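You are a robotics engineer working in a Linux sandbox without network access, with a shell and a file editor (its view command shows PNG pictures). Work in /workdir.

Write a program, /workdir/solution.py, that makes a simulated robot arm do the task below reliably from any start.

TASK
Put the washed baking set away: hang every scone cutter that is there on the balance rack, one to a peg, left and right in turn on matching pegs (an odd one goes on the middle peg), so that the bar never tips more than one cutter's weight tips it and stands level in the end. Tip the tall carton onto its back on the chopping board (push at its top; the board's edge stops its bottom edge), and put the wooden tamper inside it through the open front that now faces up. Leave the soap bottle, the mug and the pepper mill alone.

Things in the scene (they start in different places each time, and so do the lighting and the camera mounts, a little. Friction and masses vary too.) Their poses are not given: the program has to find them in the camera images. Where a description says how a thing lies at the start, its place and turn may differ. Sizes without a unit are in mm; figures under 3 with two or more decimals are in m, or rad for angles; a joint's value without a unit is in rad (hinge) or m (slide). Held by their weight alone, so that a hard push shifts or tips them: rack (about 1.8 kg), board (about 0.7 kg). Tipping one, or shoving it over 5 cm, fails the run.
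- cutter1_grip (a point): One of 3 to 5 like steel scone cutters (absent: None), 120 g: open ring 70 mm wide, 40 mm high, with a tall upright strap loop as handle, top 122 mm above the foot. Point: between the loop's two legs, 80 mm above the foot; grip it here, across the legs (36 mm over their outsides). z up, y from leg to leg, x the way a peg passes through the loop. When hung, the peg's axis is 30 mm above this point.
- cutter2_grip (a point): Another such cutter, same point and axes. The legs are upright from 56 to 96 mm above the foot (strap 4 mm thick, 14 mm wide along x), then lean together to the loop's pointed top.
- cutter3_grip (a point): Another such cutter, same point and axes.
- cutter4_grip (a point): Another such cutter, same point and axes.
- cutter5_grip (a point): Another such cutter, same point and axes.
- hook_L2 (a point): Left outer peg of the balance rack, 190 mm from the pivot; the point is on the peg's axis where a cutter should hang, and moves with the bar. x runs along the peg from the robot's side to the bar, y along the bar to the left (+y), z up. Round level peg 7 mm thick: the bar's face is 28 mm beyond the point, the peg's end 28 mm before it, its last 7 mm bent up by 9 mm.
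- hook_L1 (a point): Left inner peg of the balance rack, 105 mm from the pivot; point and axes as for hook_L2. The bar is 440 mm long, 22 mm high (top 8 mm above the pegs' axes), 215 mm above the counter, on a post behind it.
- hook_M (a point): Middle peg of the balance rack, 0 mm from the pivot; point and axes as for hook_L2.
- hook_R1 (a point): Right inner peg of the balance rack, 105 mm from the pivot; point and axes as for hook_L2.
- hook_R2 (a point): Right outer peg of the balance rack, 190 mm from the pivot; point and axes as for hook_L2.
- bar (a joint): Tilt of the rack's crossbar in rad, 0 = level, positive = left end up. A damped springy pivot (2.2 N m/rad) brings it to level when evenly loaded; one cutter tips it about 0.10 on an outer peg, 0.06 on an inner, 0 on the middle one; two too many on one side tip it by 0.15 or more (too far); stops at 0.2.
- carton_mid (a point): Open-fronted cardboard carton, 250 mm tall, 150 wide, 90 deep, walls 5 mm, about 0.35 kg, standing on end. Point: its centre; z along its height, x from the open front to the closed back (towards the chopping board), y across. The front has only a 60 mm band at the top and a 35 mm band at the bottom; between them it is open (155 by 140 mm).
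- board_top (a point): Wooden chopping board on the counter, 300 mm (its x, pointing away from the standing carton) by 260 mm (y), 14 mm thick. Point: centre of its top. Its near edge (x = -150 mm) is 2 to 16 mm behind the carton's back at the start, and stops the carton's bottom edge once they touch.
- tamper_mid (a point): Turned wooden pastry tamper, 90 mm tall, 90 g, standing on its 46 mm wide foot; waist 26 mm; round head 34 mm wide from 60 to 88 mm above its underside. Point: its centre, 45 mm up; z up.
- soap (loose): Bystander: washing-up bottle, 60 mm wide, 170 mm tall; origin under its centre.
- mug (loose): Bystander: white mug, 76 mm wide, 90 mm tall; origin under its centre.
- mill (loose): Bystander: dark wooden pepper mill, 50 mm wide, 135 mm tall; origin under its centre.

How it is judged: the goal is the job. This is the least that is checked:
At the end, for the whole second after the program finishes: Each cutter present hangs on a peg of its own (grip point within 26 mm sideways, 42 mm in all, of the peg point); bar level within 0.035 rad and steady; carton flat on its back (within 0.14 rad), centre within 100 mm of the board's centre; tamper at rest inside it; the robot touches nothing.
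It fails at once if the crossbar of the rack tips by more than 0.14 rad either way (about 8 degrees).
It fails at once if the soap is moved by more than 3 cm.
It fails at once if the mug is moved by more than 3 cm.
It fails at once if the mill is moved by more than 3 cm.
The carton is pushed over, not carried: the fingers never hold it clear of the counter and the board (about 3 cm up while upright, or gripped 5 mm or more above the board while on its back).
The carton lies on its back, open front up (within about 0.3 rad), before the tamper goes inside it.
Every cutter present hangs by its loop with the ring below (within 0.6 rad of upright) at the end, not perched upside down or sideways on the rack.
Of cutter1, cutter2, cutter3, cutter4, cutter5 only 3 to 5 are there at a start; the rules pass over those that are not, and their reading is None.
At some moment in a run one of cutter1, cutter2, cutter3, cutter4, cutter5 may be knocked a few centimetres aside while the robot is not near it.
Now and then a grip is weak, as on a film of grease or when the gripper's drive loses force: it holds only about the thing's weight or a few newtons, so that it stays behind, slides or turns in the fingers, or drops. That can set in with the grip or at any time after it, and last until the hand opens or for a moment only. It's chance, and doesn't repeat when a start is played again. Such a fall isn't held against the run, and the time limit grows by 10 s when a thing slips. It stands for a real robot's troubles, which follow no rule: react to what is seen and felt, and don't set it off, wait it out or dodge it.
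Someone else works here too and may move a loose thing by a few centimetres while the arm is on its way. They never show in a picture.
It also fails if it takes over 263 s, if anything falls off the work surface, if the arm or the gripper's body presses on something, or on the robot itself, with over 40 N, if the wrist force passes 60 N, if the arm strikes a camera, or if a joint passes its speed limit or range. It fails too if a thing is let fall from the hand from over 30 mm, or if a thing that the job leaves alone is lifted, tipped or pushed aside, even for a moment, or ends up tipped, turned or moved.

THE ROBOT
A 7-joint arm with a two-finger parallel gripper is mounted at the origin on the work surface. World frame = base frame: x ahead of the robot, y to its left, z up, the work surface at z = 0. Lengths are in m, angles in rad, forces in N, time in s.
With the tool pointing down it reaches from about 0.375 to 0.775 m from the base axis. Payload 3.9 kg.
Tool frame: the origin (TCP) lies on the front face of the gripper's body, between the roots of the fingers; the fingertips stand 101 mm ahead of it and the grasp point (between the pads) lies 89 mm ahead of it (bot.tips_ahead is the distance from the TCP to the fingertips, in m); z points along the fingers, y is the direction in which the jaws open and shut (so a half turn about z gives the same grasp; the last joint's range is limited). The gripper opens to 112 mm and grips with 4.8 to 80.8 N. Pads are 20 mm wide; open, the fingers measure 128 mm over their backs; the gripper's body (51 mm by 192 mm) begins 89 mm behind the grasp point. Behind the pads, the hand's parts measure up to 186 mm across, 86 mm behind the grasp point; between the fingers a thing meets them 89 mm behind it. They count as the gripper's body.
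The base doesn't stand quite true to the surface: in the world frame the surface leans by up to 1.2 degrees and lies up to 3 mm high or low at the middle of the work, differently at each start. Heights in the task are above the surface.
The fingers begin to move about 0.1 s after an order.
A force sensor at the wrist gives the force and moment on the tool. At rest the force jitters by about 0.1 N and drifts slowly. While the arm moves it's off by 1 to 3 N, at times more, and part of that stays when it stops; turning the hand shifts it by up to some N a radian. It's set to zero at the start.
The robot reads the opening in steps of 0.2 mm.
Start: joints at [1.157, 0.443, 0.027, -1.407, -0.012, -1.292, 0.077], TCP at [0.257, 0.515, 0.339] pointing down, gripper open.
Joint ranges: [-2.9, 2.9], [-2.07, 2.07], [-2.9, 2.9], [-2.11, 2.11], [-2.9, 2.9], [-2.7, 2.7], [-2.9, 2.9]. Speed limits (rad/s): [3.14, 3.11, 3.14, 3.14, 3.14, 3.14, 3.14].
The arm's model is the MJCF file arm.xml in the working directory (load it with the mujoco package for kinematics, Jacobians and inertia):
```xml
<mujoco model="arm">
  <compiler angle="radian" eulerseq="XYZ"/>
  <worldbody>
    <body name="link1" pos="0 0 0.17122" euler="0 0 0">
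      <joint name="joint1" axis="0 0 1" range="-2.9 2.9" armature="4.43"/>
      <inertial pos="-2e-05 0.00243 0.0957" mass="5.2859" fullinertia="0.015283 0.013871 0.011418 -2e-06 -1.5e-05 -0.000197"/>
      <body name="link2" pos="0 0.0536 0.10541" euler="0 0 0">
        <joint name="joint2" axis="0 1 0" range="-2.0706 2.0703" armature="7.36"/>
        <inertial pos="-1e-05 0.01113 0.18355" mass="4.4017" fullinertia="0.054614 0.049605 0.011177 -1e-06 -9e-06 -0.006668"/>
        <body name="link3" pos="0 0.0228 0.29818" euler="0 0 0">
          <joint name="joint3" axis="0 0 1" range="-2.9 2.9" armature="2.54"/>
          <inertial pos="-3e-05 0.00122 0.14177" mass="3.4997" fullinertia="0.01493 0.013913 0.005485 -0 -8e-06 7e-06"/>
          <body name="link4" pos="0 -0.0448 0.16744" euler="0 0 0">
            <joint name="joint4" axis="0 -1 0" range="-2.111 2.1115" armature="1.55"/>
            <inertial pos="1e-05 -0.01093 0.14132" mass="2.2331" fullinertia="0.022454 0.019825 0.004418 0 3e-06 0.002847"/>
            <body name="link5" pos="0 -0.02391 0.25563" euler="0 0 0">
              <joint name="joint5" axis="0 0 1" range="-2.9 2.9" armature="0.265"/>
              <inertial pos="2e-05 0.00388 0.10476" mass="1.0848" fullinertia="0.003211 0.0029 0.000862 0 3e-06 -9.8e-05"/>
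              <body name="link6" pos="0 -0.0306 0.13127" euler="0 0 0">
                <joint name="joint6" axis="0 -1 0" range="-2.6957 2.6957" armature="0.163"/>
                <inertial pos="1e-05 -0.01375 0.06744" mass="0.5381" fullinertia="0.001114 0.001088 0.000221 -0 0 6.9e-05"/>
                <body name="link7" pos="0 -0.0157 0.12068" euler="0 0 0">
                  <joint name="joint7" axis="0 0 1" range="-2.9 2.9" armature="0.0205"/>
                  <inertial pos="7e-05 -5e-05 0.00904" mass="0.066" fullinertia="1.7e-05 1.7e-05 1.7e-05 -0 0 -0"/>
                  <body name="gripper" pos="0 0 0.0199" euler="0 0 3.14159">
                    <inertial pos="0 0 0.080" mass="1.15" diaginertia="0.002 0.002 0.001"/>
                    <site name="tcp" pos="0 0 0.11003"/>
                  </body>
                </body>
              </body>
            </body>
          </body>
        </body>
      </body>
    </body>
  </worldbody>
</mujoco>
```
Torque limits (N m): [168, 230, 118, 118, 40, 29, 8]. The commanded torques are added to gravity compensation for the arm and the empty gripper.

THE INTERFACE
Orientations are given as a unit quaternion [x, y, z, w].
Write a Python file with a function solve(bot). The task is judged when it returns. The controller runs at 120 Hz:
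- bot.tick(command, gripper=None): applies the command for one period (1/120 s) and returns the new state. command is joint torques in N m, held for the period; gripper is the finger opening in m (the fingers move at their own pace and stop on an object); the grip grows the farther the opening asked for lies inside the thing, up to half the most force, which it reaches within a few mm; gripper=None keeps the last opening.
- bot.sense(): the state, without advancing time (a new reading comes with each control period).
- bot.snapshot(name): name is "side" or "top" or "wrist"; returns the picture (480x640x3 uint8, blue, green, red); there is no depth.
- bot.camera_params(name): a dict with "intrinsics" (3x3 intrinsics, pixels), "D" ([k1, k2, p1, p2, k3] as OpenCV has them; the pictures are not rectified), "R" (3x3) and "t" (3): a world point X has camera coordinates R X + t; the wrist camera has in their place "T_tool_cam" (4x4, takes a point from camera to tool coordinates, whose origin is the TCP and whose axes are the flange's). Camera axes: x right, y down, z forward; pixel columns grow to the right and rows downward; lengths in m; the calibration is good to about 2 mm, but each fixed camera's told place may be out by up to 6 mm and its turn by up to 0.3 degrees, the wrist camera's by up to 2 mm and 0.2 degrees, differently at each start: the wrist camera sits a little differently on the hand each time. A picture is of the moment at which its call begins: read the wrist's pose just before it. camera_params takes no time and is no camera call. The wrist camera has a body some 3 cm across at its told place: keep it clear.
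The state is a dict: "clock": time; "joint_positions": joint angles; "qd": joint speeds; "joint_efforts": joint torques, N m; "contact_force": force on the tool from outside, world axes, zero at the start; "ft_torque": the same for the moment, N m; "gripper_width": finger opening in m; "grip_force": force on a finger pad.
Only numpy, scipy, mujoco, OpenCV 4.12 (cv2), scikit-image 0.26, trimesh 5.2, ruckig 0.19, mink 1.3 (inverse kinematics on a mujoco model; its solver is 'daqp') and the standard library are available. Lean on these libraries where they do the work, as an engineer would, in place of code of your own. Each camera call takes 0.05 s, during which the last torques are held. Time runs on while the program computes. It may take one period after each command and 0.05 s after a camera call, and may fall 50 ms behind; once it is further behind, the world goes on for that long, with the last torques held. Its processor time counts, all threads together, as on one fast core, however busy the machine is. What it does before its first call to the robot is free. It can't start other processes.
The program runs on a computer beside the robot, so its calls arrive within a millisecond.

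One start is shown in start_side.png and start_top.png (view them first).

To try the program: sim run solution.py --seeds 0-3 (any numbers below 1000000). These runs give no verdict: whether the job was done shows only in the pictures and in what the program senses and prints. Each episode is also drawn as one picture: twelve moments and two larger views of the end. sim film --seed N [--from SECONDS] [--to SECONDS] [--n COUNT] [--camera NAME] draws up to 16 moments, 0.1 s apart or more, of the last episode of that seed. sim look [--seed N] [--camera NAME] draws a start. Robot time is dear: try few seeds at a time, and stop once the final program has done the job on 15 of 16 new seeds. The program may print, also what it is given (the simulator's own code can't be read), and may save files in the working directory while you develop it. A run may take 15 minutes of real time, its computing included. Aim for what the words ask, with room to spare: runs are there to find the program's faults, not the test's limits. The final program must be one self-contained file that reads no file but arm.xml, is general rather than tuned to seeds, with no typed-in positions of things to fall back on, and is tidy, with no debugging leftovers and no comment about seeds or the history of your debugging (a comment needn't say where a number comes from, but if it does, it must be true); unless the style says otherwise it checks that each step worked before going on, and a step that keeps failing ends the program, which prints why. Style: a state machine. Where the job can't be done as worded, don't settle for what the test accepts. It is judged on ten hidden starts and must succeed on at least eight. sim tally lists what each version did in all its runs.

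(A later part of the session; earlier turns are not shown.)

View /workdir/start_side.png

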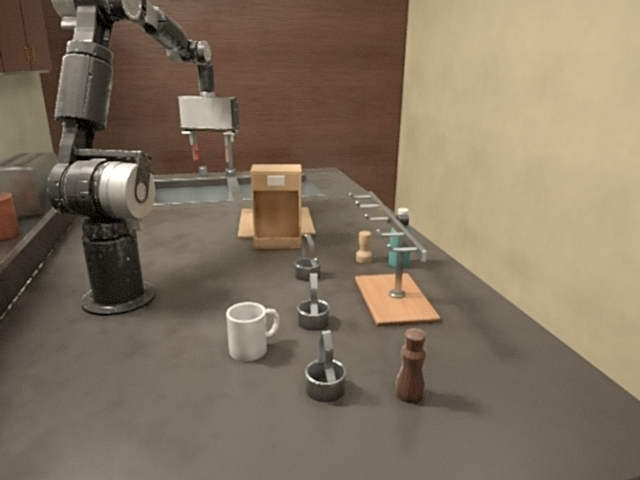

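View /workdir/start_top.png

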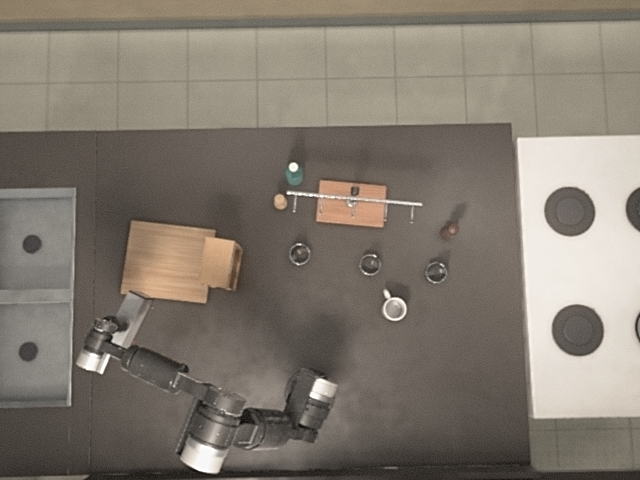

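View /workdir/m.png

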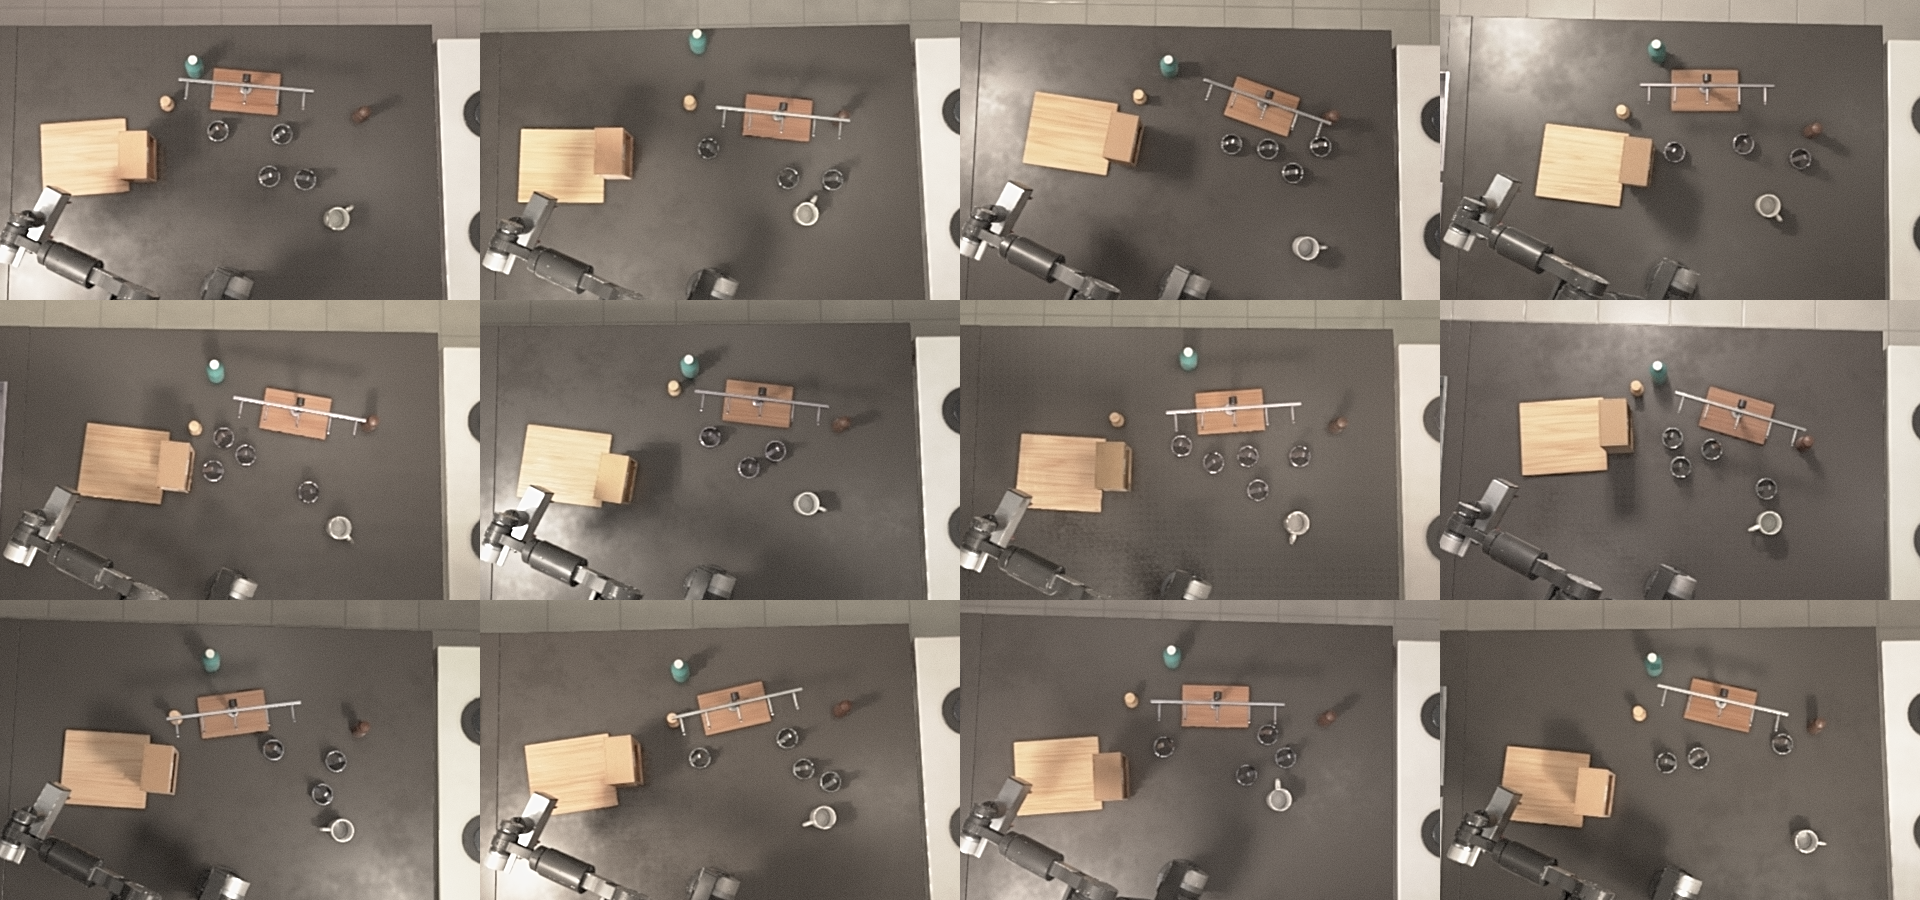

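```bash
mkdir -p /workdir/dev /workdir/data; cd /workdir; cat > dev/p0.py <<'E'
import numpy as np, pickle
np.set_printoptions(precision=4,suppress=True)
def solve(bot):
    for n in ('side','top','wrist'):
        print(n,bot.camera_params(n))
    print(bot.sense(), bot.tips_ahead, [a for a in dir(bot) if not a.startswith('_')])
    for i in range(6):
        s=bot.tick(np.zeros(7)); print(s['clock'],s['joint_positions'],s['qd'],s['contact_force'])
    for i in range(120): s=bot.tick(np.zeros(7))
    print(s)
E
sim run dev/p0.py --seeds 0
python3 -c "
import mujoco,numpy as np
np.set_printoptions(precision=3,suppress=True)
m=mujoco.MjModel.from_xml_path('arm.xml');d=mujoco.MjData(m);d.qpos[:]=[1.157, 0.443, 0.027, -1.407, -0.012, -1.292, 0.077];mujoco.mj_forward(m,d);print(d.site_xpos,d.site_xmat.reshape(3,3));print(mujoco.__version__)"
```

```text
seed 0: ran (2.35 s)
  peaks (forces smoothed over 0.04 s; joint_speed as a share of its limit): {'wrist_N': 0.06, 'joint_speed': 0.0}
  printed:
    side {'intrinsics': array([[459.4783,   0.    , 328.83  ],
           [  0.    , 459.4783, 233.1602],
           [  0.    ,   0.    ,   1.    ]]), 'D': array([-0.0262,  0.    ,  0.    ,  0.    ,  0.    ]), 'R': array([[ 0.9655, -0.2604,  0.0054],
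           [-0.0788, -0.3121, -0.9468],
           [ 0.2482,  0.9137, -0.3218]]), 't': array([-0.5202,  0.1646,  1.1334])}
    top {'intrinsics': array([[652.228 ,   0.    , 318.1646],
           [  0.    , 652.228 , 238.3852],
           [  0.    ,   0.    ,   1.    ]]), 'D': array([0.0166, 0.    , 0.    , 0.    , 0.    ]), 'R': array([[-0.0073, -0.9999, -0.0109],
           [-0.9935,  0.0085, -0.1131],
           [ 0.1132,  0.01  , -0.9935]]), 't': array([-0.0411,  0.5352,  2.2588])}
    wrist {'intrinsics': array([[357.1481,   0.    , 312.7693],
           [  0.    , 357.1481, 244.0557],
           [  0.    ,   0.    ,   1.    ]]), 'D': array([0.007, 0.   , 0.   , 0.   , 0.   ]), 'T_tool_cam': array([[ 0.0001, -0.9745, -0.2243,  0.0693],
           [ 1.    ,  0.0002, -0.0005, -0.0086],
           [ 0.0006, -0.2243,  0.9745, -0.0904],
           [ 0.    ,  0.    ,  0.    ,  1.    ]])}
    {'clock': 0.0, 'joint_positions': array([ 1.1569,  0.4435,  0.0275, -1.408 , -0.0121, -1.2916,  0.077 ]), 'qd': array([-0.0009, -0.0004, -0.0007, -0.    ,  0.0004,  0.0013,  0.0001]), 'joint_efforts': array([ -0.1256, -33.181 ,  -1.5902,  12.9245,  -0.7297,  -0.0325,
             0.0138]), 'contact_force': array([0., 0., 0.]), 'ft_torque': array([-0.002 , -0.0013, -0.003 ]), 'grip_force': 0.0, 'gripper_width': 0.11209499999999999} 0.1008 ['PlanningError', 'camera_params', 'sense', 'snapshot', 'tick', 'tips_ahead']
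    0.0083 [ 1.1569  0.4435  0.0275 -1.408  -0.0121 -1.2916  0.077 ] [-0.0002 -0.0001 -0.0002  0.0007 -0.0014  0.0003 -0.0001] [-0.1677 -0.0318  0.0243]
    0.0167 [ 1.1569  0.4435  0.0275 -1.408  -0.0121 -1.2916  0.077 ] [ 0.0004 -0.      0.0001 -0.0002  0.0008 -0.0004 -0.0002] [ 0.0857  0.0011 -0.0445]
    0.025 [ 1.1569  0.4435  0.0275 -1.408  -0.0121 -1.2916  0.077 ] [ 0.0009  0.0005 -0.0006 -0.0003  0.0009 -0.0001  0.0002] [ 0.0405 -0.0573 -0.0521]
    0.0333 [ 1.1569  0.4435  0.0275 -1.408  -0.0121 -1.2916  0.077 ] [ 0.0005  0.0001 -0.0003 -0.0003  0.0001  0.0004  0.0005] [ 0.1955  0.0405 -0.0737]
    0.0417 [ 1.1569  0.4435  0.0275 -1.408  -0.0121 -1.2916  0.077 ] [ 0.0004  0.0001 -0.0001  0.0003 -0.0002 -0.0003  0.0001] [ 0.1991 -0.1355  0.0331]
    0.05 [ 1.1569  0.4435  0.0275 -1.408  -0.0121 -1.2916  0.077 ] [-0.0002 -0.0006  0.0001  0.      0.0002 -0.0001  0.0003] [-0.0128 -0.01    0.02  ]
    {'clock': 1.05, 'joint_positions': array([ 1.1569,  0.4435,  0.0275, -1.408 , -0.0121, -1.2916,  0.077 ]), 'qd': array([-0.0006,  0.0002,  0.0005, -0.0001, -0.0001, -0.    ,  0.    ]), 'joint_efforts': array([ -0.1046, -33.3331,  -1.5879,  12.994 ,  -0.7351,  -0.0501,
            -0.0064]), 'contact_force': array([-0.0845, -0.1186, -0.118 ]), 'ft_torque': array([-0.0048,  0.005 ,  0.004 ]), 'grip_force': 0.0, 'gripper_width': 0.11209499999999999}
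seed 0 drawn, picture: /workdir/pics/film_1_0.png
1 run
[[0.257 0.514 0.339]] [[ 0.447  0.895 -0.   ]
 [ 0.895 -0.447 -0.   ]
 [-0.    -0.    -1.   ]]
3.10.0
```

```bash
cd /workdir; cat > dev/arm.py <<'E'
import time
import cv2
import mink
import mujoco
import numpy as np
import ruckig
from scipy.spatial.transform import Rotation

DT = 1 / 120


def pose(p, R):
    T = np.eye(4)
    T[:3, :3], T[:3, 3] = R, p
    return T


def tool_down(yaw, pitch=0.0):
    c, s = np.cos(yaw), np.sin(yaw)
    return np.array([[c, s, 0], [s, -c, 0], [0, 0, -1]]) @ Rotation.from_euler('y', pitch).as_matrix()


class Arm:
    OMEGA = np.array([24, 24, 24, 26, 30, 30, 34.0])

    def __init__(self, bot):
        self.bot = bot
        self.model = mujoco.MjModel.from_xml_path('arm.xml')
        self.model.opt.gravity[:] = 0
        self.data = mujoco.MjData(self.model)
        self.cfg = mink.Configuration(self.model)
        self.task = mink.FrameTask('tcp', 'site', 1.0, 0.5, lm_damping=1e-4)
        self.posture = mink.PostureTask(self.model, [0, 0, 0.02, 0, 0, 0, 0])
        self.posture.set_target(np.zeros(7))
        self.limits = [mink.ConfigurationLimit(self.model, min_distance_from_limits=0.04)]
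        self.state = bot.sense()
        self.q = np.array(self.state['joint_positions'])
        self.qd = np.zeros(7)
        self.bias = np.zeros(7)
        self.goal = self.fk(self.q)
        self.log = []

    def fk(self, q):
        self.data.qpos[:] = q
        mujoco.mj_kinematics(self.model, self.data)
        return pose(self.data.site_xpos[0], self.data.site_xmat[0].reshape(3, 3))

    def tcp(self):
        return self.fk(self.state['joint_positions'])

    def ik(self, T, q, steps=1):
        self.cfg.update(q)
        self.task.set_target(mink.SE3.from_matrix(T))
        for _ in range(steps):
            v = mink.solve_ik(self.cfg, [self.task, self.posture], 1.0, 'daqp', 1e-6, limits=self.limits)
            self.cfg.integrate_inplace(v, 1.0)
        return self.cfg.q.copy()

    def step(self, q=None, grip=None):
        q = self.q if q is None else q
        qd = (q - self.q) / DT
        qdd = np.clip((qd - self.qd) / DT, -15, 15)
        e = self.q - self.state['joint_positions']
        ed = (qd + self.qd) / 2 - self.state['qd']
        d, w = self.data, self.OMEGA
        d.qpos[:], d.qvel[:] = self.state['joint_positions'], qd
        mujoco.mj_forward(self.model, d)
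        tau = np.zeros(7)
        self.bias += 4 * w * w * e * DT
        mujoco.mj_mulM(self.model, d, tau, qdd + w * w * e + 1.8 * w * ed + self.bias)
        tau += d.qfrc_bias
        self.log.append(np.r_[self.state['clock'], self.q, self.state['joint_positions'], qd, tau, self.state['contact_force'], self.state['qd']])
        self.q, self.qd = q, qd
        self.state = self.bot.tick(tau, grip)

    def wait(self, t, grip=None):
        for _ in range(int(t / DT)):
            self.step(grip=grip)

    def move(self, T, v=0.35, a=1.0):
        T0 = self.goal
        rv = Rotation.from_matrix(T[:3, :3] @ T0[:3, :3].T).as_rotvec()
        dp = T[:3, 3] - T0[:3, 3]
        L = max(np.linalg.norm(dp), 0.25 * np.linalg.norm(rv), 1e-5)
        inp = ruckig.InputParameter(1)
        inp.target_position, inp.max_velocity, inp.max_acceleration, inp.max_jerk = [L], [v], [a], [8 * a]
        tr = ruckig.Trajectory(1)
        ruckig.Ruckig(1).calculate(inp, tr)
        for t in np.arange(DT, tr.duration + DT, DT):
            s = tr.at_time(min(t, tr.duration))[0][0] / L
            self.goal = pose(T0[:3, 3] + s * dp, Rotation.from_rotvec(s * rv).as_matrix() @ T0[:3, :3])
            self.step(self.ik(self.goal, self.q))
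E
cat dev/arm.py - > dev/p1.py <<'E'

import pickle, os
def solve(bot):
    a = Arm(bot)
    out = dict(cams={n: bot.camera_params(n) for n in ('side','top','wrist')}, shots=[])
    def shot(n):
        T = a.tcp(); im = bot.snapshot(n); a.state = bot.sense(); out['shots'].append((n, T, im)); a.wait(0.05)
    shot('top'); shot('side'); shot('wrist')
    a.move(pose([0.257,0.514,0.42], tool_down(1.1)))
    for p,y,pi in [([0.42,0.36,0.42],0.9,0),([0.45,0.12,0.42],0.9,0.3),([0.55,0.15,0.42],0,0),([0.55,-0.05,0.42],0,0.2),([0.52,-0.27,0.42],0,0),([0.42,-0.1,0.36],0,0.45),([0.42,0.05,0.33],0,0.2),([0.62,0.0,0.36],0,0),([0.62,-0.15,0.36],0,0)]:
        t=time.process_time(); c=a.state['clock']
        a.move(pose(p,tool_down(y,pi)))
        e0=a.tcp()[:3,3]-p
        a.wait(0.3)
        print(p, np.round(1e3*e0,1), np.round(1e3*(a.tcp()[:3,3]-p),1), np.round(a.q,2), round((time.process_time()-t)/(a.state['clock']-c),2), np.round(a.state['contact_force'],2))
        shot('wrist')
    out['log']=np.array(a.log)
    k=len(os.listdir('data'))
    pickle.dump(out,open(f'data/p1_{int(abs(out["cams"]["top"]["t"][0])*1e6)}.pkl','wb'))
E
sim run dev/p1.py --seeds 2; ls data
```

```text
seed 2: ran (15.59 s, 0.08 s of it while the program computed)
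  peaks (forces smoothed over 0.04 s; joint_speed as a share of its limit): {'wrist_N': 6.85, 'joint_speed': 0.54}
  printed:
    [0.42, 0.36, 0.42] [-0.1 -1.5 -0.2] [ 0.7 -0.3 -0.1] [ 0.78  0.37 -0.   -1.31  0.   -1.47 -0.12] 0.14 [-0.44 -0.36  0.02]
    [0.45, 0.12, 0.42] [ 0.  -0.4 -0.1] [ 0.  -0.4 -0.1] [ 0.24  0.06 -0.   -1.7   0.2  -1.15 -0.72] 0.15 [-0.31 -0.31  0.06]
    [0.55, 0.15, 0.42] [0.  0.3 0.2] [0.  0.3 0.2] [ 0.33  0.4  -0.   -1.25  0.   -1.48  0.33] 0.12 [-1.52 -0.84  0.18]
    [0.55, -0.05, 0.42] [-0.  -0.8  0. ] [-0.  -0.4 -0.1] [-0.02  0.26 -0.   -1.47  0.   -1.21 -0.02] 0.14 [-1.19 -0.71  0.03]
    [0.52, -0.27, 0.42] [-0.1 -0.   0.1] [-0.2 -0.4  0.1] [-0.41  0.44  0.   -1.2  -0.   -1.5  -0.41] 0.16 [-0.95 -0.74 -0.17]
    [0.42, -0.1, 0.36] [-0.4  0.1 -0.4] [-0.3  0.1 -0.4] [-0.19 -0.06  0.   -2.03  0.13 -0.73 -0.27] 0.14 [-1.41 -0.83  0.07]
    [0.42, 0.05, 0.33] [-0.3  0.3 -0.2] [-0.1  0.4 -0.1] [ 0.24  0.05  0.   -1.97 -0.06 -0.93  0.27] 0.15 [-1.25 -0.91  0.13]
    [0.62, 0.0, 0.36] [ 0.2 -0.3  0.4] [ 0.2 -0.3  0.3] [ 0.06  0.54  0.   -1.21 -0.   -1.4   0.06] 0.18 [-1.47 -0.94 -0.08]
    [0.62, -0.15, 0.36] [ 0.1 -0.1 -0. ] [ 0.1 -0.2 -0. ] [-0.18  0.58  0.   -1.14 -0.   -1.42 -0.18] 0.16 [-0.96 -0.65 -0.1 ]
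seed 2 drawn, picture: /workdir/pics/film_2_2.png
1 run
p1_53232.pkl
```

```bash
cd /workdir; python3 -c "
import pickle,cv2,numpy as np
np.set_printoptions(precision=3,suppress=True,linewidth=150)
o=pickle.load(open('data/p1_53232.pkl','rb'))
im=[s[2] for s in o['shots'][3:]]
cv2.imwrite('m.png',np.vstack([np.hstack(im[:3]),np.hstack(im[3:6]),np.hstack(im[6:9])]))
L=o['log'];e=L[:,1:8]-L[:,8:15];print(1e3*np.abs(e).max(0),1e3*e.std(0))
for r in L[::25]: print(round(r[0],2),1e3*(r[1:8]-r[8:15]),r[29:32],r[22:29])
print(o['cams'])
"
```

View /workdir/m.png

```text
[17.358  5.439 25.639  9.062 11.986 13.919 32.696] [1.748 1.813 1.162 3.218 3.338 4.579 8.743]
0.05 [ 0.002  0.002  0.001 -0.001 -0.003  0.003 -0.002] [-0.012  0.042 -0.063] [ 0.213  0.044  0.029  0.011  0.011 -0.001  0.   ]
0.36 [ 3.32   1.531 -5.582  1.589  2.664 -1.602 -6.984] [2.215 3.025 3.552] [-6.51   4.787  4.996  3.294  1.109 -0.779 -0.213]
0.57 [ 0.435 -2.563 -0.174  2.727  2.502 -5.676 -5.087] [ 0.537  1.288 -0.967] [  9.753 -21.429  -5.945  11.042   1.452  -2.028  -0.273]
0.78 [-0.054 -0.891 -0.065  1.242  2.432 -2.181 -1.11 ] [-0.119 -0.866  1.765] [  8.958 -11.029  -5.674   3.571   2.168  -1.288  -0.243]
0.98 [-0.216 -0.206 -0.072 -0.537  0.622  0.917  0.251] [-0.298 -0.004  0.578] [  8.173 -15.228  -6.054   4.903   1.877  -1.268  -0.23 ]
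1.19 [-4.718 -0.612  1.03  -6.316  0.268  3.221 -4.955] [-2.12   0.295  0.865] [-23.35  -21.554  -7.166  -9.591   1.356  -0.874  -0.504]
1.4 [-3.228 -0.738  1.163 -5.124  0.282 11.258 -7.485] [ 0.592 -1.48  -2.329] [-22.478 -17.452  -5.535  -6.857   1.499   1.463  -0.617]
1.61 [-1.525 -0.205  1.221 -1.346  0.309  4.191 -3.387] [0.503 0.012 0.126] [-16.121 -12.709  -2.884  -5.233   1.834   1.318  -0.621]
1.82 [-0.348  1.331  1.296  1.625  0.349  0.256 -0.641] [ 1.648  0.233 -1.044] [-4.264  1.964  0.899 -0.714  2.321  1.328 -0.573]
2.02 [ 0.664  4.33   1.298  7.036  0.347 -2.761  1.732] [ 0.147 -0.415 -0.181] [-1.935 14.832  3.44   6.214  2.477  1.093 -0.504]
2.23 [ 0.767  1.492  1.229  2.615 -1.029 -2.927  2.07 ] [-0.34  -0.144 -0.082] [-8.815 15.575  4.041  5.933  1.878  0.617 -0.476]
2.49 [ 0.762  0.279  1.227  0.571 -1.053 -2.928  2.069] [-0.342 -0.236  0.039] [-6.654 15.778  5.863  5.737  1.776  0.132 -0.435]
2.7 [-0.869 -4.93   1.142 -7.857 -0.093  5.86  -2.644] [-0.745  0.813 -0.156] [-20.087 -39.336   5.009 -12.908   1.965   1.805  -0.596]
2.91 [-1.366 -3.405  0.764 -5.846  0.38   5.558 -4.68 ] [-1.691  2.158 -1.053] [-24.623 -29.813   4.809 -10.998   2.013   1.788  -0.752]
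3.12 [-1.297 -1.091  0.044 -1.813  0.632  2.149 -4.97 ] [ 0.212  0.324 -0.126] [-20.476 -15.521   5.84   -7.114   2.318   1.621  -0.836]
3.32 [-0.751  0.125 -0.006  0.296  0.667 -0.024 -3.502] [ 0.327 -2.615 -0.108] [-9.138 -7.17   7.16  -4.807  2.318  1.429 -0.82 ]
3.53 [ 0.654  0.572 -0.205  1.012 -0.28  -1.074  3.5  ] [ 1.335 -1.107  0.375] [  1.533 -11.278   7.332  -4.899   1.87    1.349  -0.564]
3.74 [ 1.463  0.524 -0.362  0.846 -0.773 -0.954  6.747] [-0.171 -0.483 -0.103] [ -9.254 -14.372   5.655  -5.503   1.838   1.328  -0.457]
3.95 [ 1.461  0.527 -0.363  0.847 -0.774 -0.954  6.747] [-0.297 -0.309  0.067] [ -5.893 -12.528   5.442  -4.679   1.714   1.209  -0.32 ]
4.21 [ 2.787  2.428 -0.359  2.991 -3.359 -1.803 15.525] [-0.454 -0.295  0.205] [11.64  26.262  6.806  6.367 -0.478  1.226  0.476]
4.42 [  4.101   3.827  -0.348   6.43   -9.2   -13.097  29.042] [-2.634 -1.559 -0.655] [13.278 32.687  5.807 10.899 -2.417 -1.811  1.092]
4.62 [ 1.347  1.691 -0.396  3.129 -3.166 -6.436 15.137] [-1.131 -1.993  1.134] [ 9.122 25.047  4.803  9.978 -1.929 -1.897  1.08 ]
4.83 [ 0.048  0.674 -0.43   1.415 -0.432 -2.466  3.101] [0.319 0.341 0.134] [ 8.336 18.52   3.914  8.716 -1.765 -1.866  0.951]
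5.04 [-0.3   -0.119 -0.449 -0.216  0.329  0.319 -6.303] [-2.2   -0.701 -0.497] [ 9.596  4.666  3.121  3.826 -1.841 -1.421  0.616]
5.25 [-0.264 -0.633 -0.435 -1.471  0.325  1.784 -9.442] [-1.461 -0.87   0.129] [ 9.123 15.88   2.776  5.88  -1.901 -1.316  0.461]
5.46 [-0.265 -0.671 -0.438 -1.47   0.322  1.784 -9.442] [-1.357 -0.812  0.002] [ 8.346 13.769  1.937  4.322 -1.854 -1.104  0.266]
5.72 [-0.666 -0.974 -0.438 -1.926  0.235  2.189 -9.833] [-1.542 -0.923  0.067] [-3.127 -1.131 -0.416 -0.705 -2.294 -0.652  0.021]
5.92 [ -4.411  -4.604  -0.517  -7.3     1.299  12.195 -24.66 ] [-2.058 -1.15   0.435] [-22.779 -27.582  -3.807  -9.921  -2.263   1.812  -0.687]
6.13 [ -2.206  -1.824  -0.428  -3.09    0.76    5.504 -12.773] [-1.734 -1.047 -0.26 ] [-16.938 -15.216  -3.384  -6.802  -1.814   1.713  -0.744]
6.34 [-1.074 -0.291 -0.351 -0.295  7.082  1.649 -4.716] [-1.513  0.492 -0.4  ] [ -6.29  -10.569  -0.996  -5.098   2.088   1.487  -0.693]
6.55 [ 0.134  0.233 -0.33   0.741  6.262 -0.385  1.888] [-0.405 -1.96  -0.424] [ -0.88  -13.103  -0.946  -5.294   2.087   1.26   -0.532]
6.76 [ 0.866  0.29  -0.407  0.686  1.799 -0.856  3.953] [-1.045 -0.736 -0.166] [ -9.467 -15.189  -2.856  -5.501   1.894   1.34   -0.474]
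6.97 [ 0.863  0.29  -0.407  0.688  0.468 -0.857  3.952] [-1.287 -0.796 -0.041] [ -7.346 -14.069  -3.112  -4.871   1.913   1.239  -0.392]
7.22 [-0.246  1.108 -0.484  2.092  0.906 -3.393 -0.421] [-1.155  0.263  0.187] [-21.896   2.891  -5.505   1.532   1.953  -0.148  -0.618]
7.43 [ -0.876   4.246  -0.484   6.942   0.563 -11.383  -5.908] [-1.458 -0.886  0.727] [-24.908  25.451  -6.359   9.182   1.672  -1.873  -0.729]
7.64 [-0.754  1.743 -0.422  2.999  0.267 -4.582 -4.041] [-0.601 -1.553  0.982] [-14.742  22.549  -5.792   8.857   1.72   -1.756  -0.725]
7.85 [ 0.431  0.694 -0.101  1.059 -8.991 -1.448 -0.244] [-3.278 -3.74  -0.608] [-4.915 14.054 -4.844  6.917 -2.156 -1.563 -0.646]
8.06 [ 0.965 -0.009  0.353 -0.394 -5.476  0.529  3.166] [-1.784 -1.858  1.112] [-1.711  7.12  -4.198  3.95  -1.526 -1.303 -0.521]
8.27 [ 0.91  -0.39   0.294 -1.018 -1.933  1.162  3.765] [-1.446 -0.603 -0.167] [-8.933 15.855 -4.675  5.711 -1.877 -1.288 -0.468]
8.48 [ 0.903 -0.393  0.286 -1.022 -0.838  1.161  3.766] [-0.979 -0.845 -0.005] [-6.384 14.483 -3.893  4.647 -1.891 -1.133 -0.391]
8.73 [ 1.912 -3.817  0.263 -6.544  0.865  7.847  4.647] [ 0.933 -1.515 -0.878] [ 12.155 -46.781  -1.384 -15.832   0.003   2.003  -0.249]
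8.94 [ 2.621 -4.303  0.314 -7.631  7.444 11.354 19.728] [-1.471 -1.947  0.13 ] [ 16.634 -45.707   0.361 -18.632   2.476   2.484   0.472]
9.15 [ 1.289 -1.866  0.342 -3.792  2.763  6.182 16.069] [ 0.263 -2.741 -0.759] [ 15.78  -23.405   0.503 -11.781   2.01    2.391   0.597]
9.36 [ 0.87  -0.037  0.357 -0.1    0.991  1.714  5.969] [-1.541  0.586  1.039] [ 8.941 -1.605  0.244 -3.613  1.505  1.92   0.608]
9.57 [-0.036  1.008  0.371  2.349  0.195 -2.399  0.759] [-0.938 -0.255 -0.722] [ 1.722  2.237  0.307 -0.587  1.582  1.259  0.512]
9.78 [-0.625  1.055  0.397  2.59  -0.093 -3.283 -1.509] [-1.286 -1.012 -0.008] [  9.407 -13.279   1.307  -4.479   1.732   1.25    0.492]
9.98 [-0.628  1.058  0.396  2.593 -0.093 -3.283 -1.506] [-1.535 -0.864  0.047] [ 7.898 -8.43   1.96  -1.76   1.723  0.894  0.462]
10.24 [ 0.805  1.713  0.461  1.595 -9.615 -7.094  3.409] [-2.401 -2.911  0.204] [27.697  7.338  3.058 -4.111 -3.008 -1.632  0.735]
10.45 [ 2.099  3.128  0.471  0.14  -7.733 -7.365  9.447] [-1.622 -1.996  0.583] [27.473 26.785  4.327  0.711 -1.992 -1.944  0.971]
10.66 [ 1.114  1.521  0.341  5.445 -1.737 -5.491  2.644] [-0.008  0.124 -2.399] [ 3.161 16.293  2.815  7.095 -1.779 -1.583  0.737]
10.87 [-1.063  0.262  0.302  1.648  0.377 -0.79  -6.048] [-1.414 -0.298  0.237] [-0.14   6.435  2.555  4.703 -2.077 -1.301  0.516]
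11.08 [-1.526 -0.292  0.372  0.026  0.503  0.622 -6.674] [-1.154 -1.077  0.16 ] [ 8.497 15.211  4.168  5.782 -1.835 -1.358  0.428]
11.28 [-1.528 -0.297  0.373 -0.108  0.506  0.622 -6.678] [-1.355 -0.901  0.164] [ 4.767 14.163  4.308  5.86  -1.811 -1.267  0.291]
11.54 [ -4.097   0.135   0.348   0.443   2.232  -0.401 -11.318] [-2.357 -0.873  0.067] [-19.958  37.355   3.374  12.62   -0.772  -1.486  -0.154]
11.75 [ -3.607   0.776   0.343   2.135  10.221  -1.662 -23.448] [-1.959  0.246  0.438] [-16.744  43.305   4.919  16.801   1.992  -1.895  -0.685]
11.96 [-1.138  1.017  0.324  2.536  3.5   -2.115 -8.198] [-1.574 -0.197  2.173] [-10.481  28.303   5.233  13.687   1.862  -2.107  -0.615]
12.17 [ 0.122  0.336  0.301  1.098  0.704 -0.567 -0.824] [ 0.869  0.396 -2.165] [-6.591  5.164  5.708  5.349  1.992 -1.843 -0.548]
12.38 [ 0.441 -0.752  0.277 -1.817 -0.112  2.177  1.391] [-0.261 -0.849 -0.094] [-6.815 -2.45   6.003  0.248  1.984 -1.307 -0.502]
12.58 [ 0.377 -1.048  0.27  -2.581 -0.217  2.787  1.479] [-1.389 -0.968 -0.126] [-8.729 14.919  6.556  4.674  1.911 -1.14  -0.481]
12.84 [ 0.377 -1.046  0.27  -2.583 -0.217  2.784  1.475] [-1.162 -0.829 -0.04 ] [-7.591 11.029  7.118  2.116  1.934 -0.802 -0.45 ]
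13.05 [-0.532 -0.989  0.189 -2.505 -0.258  2.75  -2.406] [-1.007  1.037  0.394] [-21.522   8.363   5.22    0.059   1.467  -0.5    -0.592]
13.26 [-0.848  1.001  0.218  2.47  -0.246  0.299 -3.956] [-1.111  3.624  0.199] [-21.496  21.639   5.692   8.219   1.373  -0.695  -0.699]
13.47 [-0.386  0.751  0.286  2.286 -0.171 -3.665 -2.02 ] [-0.547 -2.051  1.   ] [-4.145 16.38   7.579  6.542  1.839 -1.436 -0.63 ]
13.68 [ 0.501  0.182 -0.488  0.519 -0.176 -1.058  2.409] [-0.917 -2.299 -0.292] [-0.886 11.831  6.953  4.77   1.87  -1.356 -0.506]
13.88 [ 0.731 -0.088 -0.563 -0.225 -0.22  -0.07   3.264] [-1.119 -0.595 -0.149] [-9.095 15.901  5.006  5.915  1.532 -1.339 -0.466]
14.09 [ 0.733 -0.088 -0.558 -0.233 -0.216  0.048  3.266] [-1.154 -0.85  -0.11 ] [-7.455 15.697  4.506  5.635  1.506 -1.353 -0.399]
{'side': {'intrinsics': array([[459.478,   0.   , 328.83 ],
       [  0.   , 459.478, 233.16 ],
       [  0.   ,   0.   ,   1.   ]]), 'D': array([-0.026,  0.   ,  0.   ,  0.   ,  0.   ]), 'R': array([[ 0.962, -0.274,  0.012],
       [-0.085, -0.34 , -0.937],
       [ 0.26 ,  0.9  , -0.35 ]]), 't': array([-0.527,  0.162,  1.127])}, 'top': {'intrinsics': array([[652.228,   0.   , 318.165],
       [  0.   , 652.228, 238.385],
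       [  0.   ,   0.   ,   1.   ]]), 'D': array([0.017, 0.   , 0.   , 0.   , 0.   ]), 'R': array([[ 0.015, -1.   ,  0.001],
       [-0.993, -0.015, -0.121],
       [ 0.121,  0.001, -0.993]]), 't': array([-0.053,  0.54 ,  2.278])}, 'wrist': {'intrinsics': array([[357.148,   0.   , 312.769],
       [  0.   , 357.148, 244.056],
       [  0.   ,   0.   ,   1.   ]]), 'D': array([0.007, 0.   , 0.   , 0.   , 0.   ]), 'T_tool_cam': array([[ 0.   , -0.975, -0.224,  0.069],
       [ 1.   ,  0.   , -0.001, -0.009],
       [ 0.001, -0.224,  0.975, -0.09 ],
       [ 0.   ,  0.   ,  0.   ,  1.   ]])}}
```

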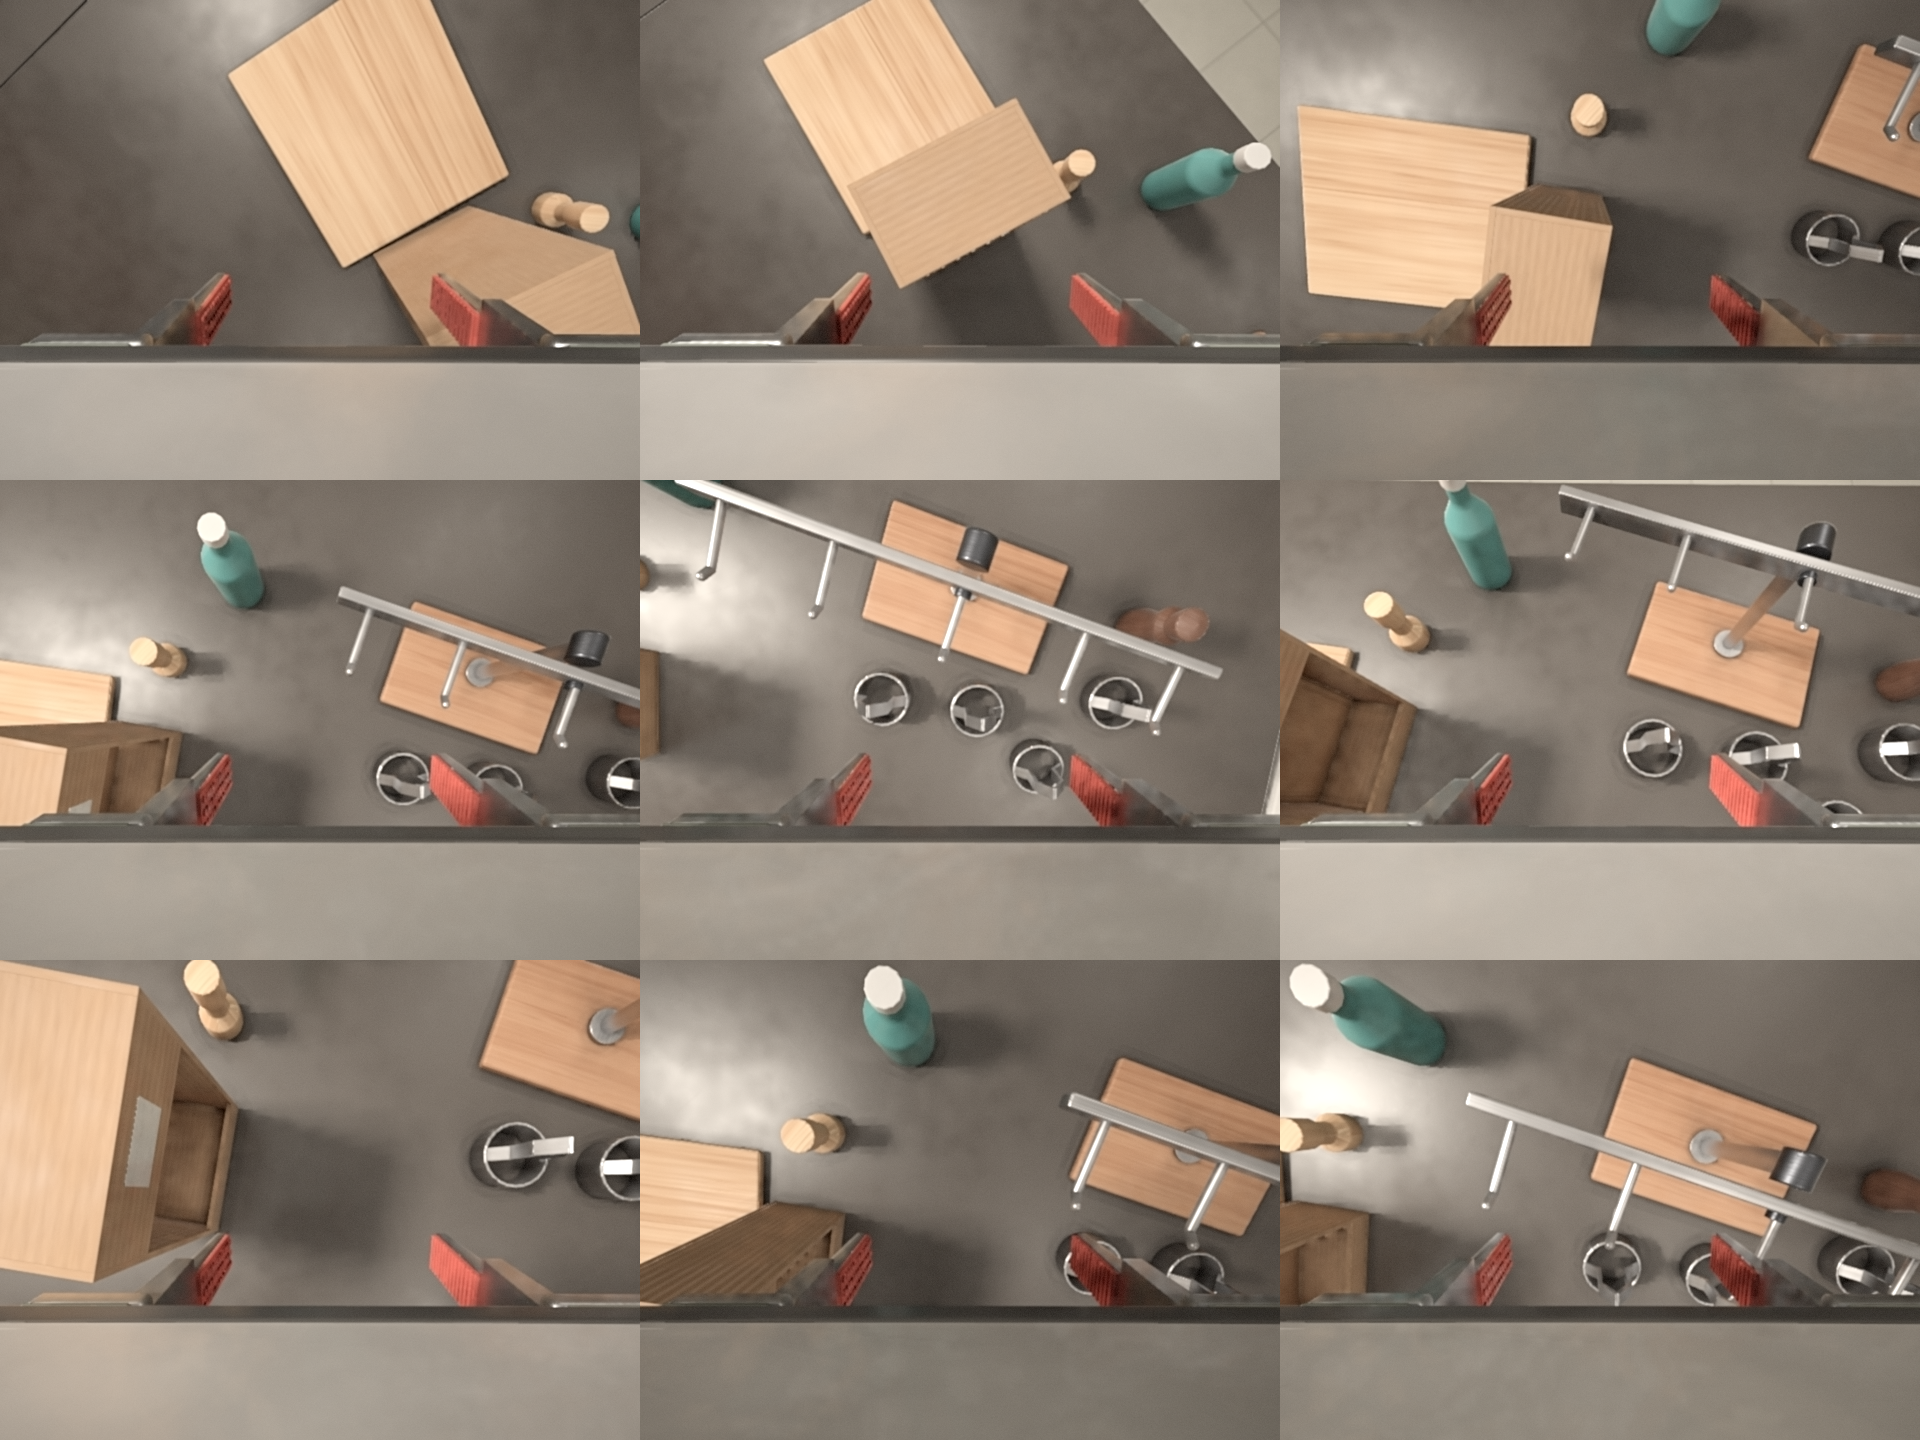

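```bash
cd /workdir; python3 -c "
import pickle,cv2,numpy as np
o=pickle.load(open('data/p1_53232.pkl','rb'))
S=o['shots']
z=lambda im,f:cv2.resize(im,None,fx=f,fy=f,interpolation=cv2.INTER_CUBIC)
a=z(S[7][2][20:340,180:600],4);cv2.imwrite('m.png',a)
cv2.imwrite('m2.png',z(S[0][2][140:340,120:480],5))
L=o['log'];qd=L[:,15:22];tau=L[:,22:29]
import mujoco
m=mujoco.MjModel.from_xml_path('arm.xml');m.opt.gravity[:]=0;d=mujoco.MjData(m)
from scipy.signal import savgol_filter as sg
v=sg(L[:,32:39],11,2,axis=0);ac=sg(L[:,32:39],11,2,deriv=1,delta=1/120,axis=0)
F=[]
for i in range(len(L)):
  d.qpos[:]=L[i,8:15];d.qvel[:]=v[i];d.qacc[:]=ac[i];mujoco.mj_inverse(m,d);F.append(tau[i]-d.qfrc_inverse)
F=np.array(F)
for j in range(7):
  k=abs(v[:,j])>0.02
  if k.sum()>5:print(j,k.sum(),np.linalg.lstsq(np.c_[np.sign(v[k,j]),v[k,j],np.ones(k.sum())],F[k,j],rcond=None)[0])
"
```

View /workdir/m.png

View /workdir/m2.png

```text
0 975 [10.53724189  7.95849912  0.19120867]
1 936 [15.86709601 12.50660728 -0.08356805]
2 19 [ 14.72171383 -18.3418474   -4.60341316]
3 958 [ 5.9816206   4.83508396 -0.02407716]
4 608 [ 1.90320305  0.65680182 -0.0094592 ]
5 889 [1.37191935 0.79592439 0.0051728 ]
6 926 [0.50229922 0.37187517 0.00177706]
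```

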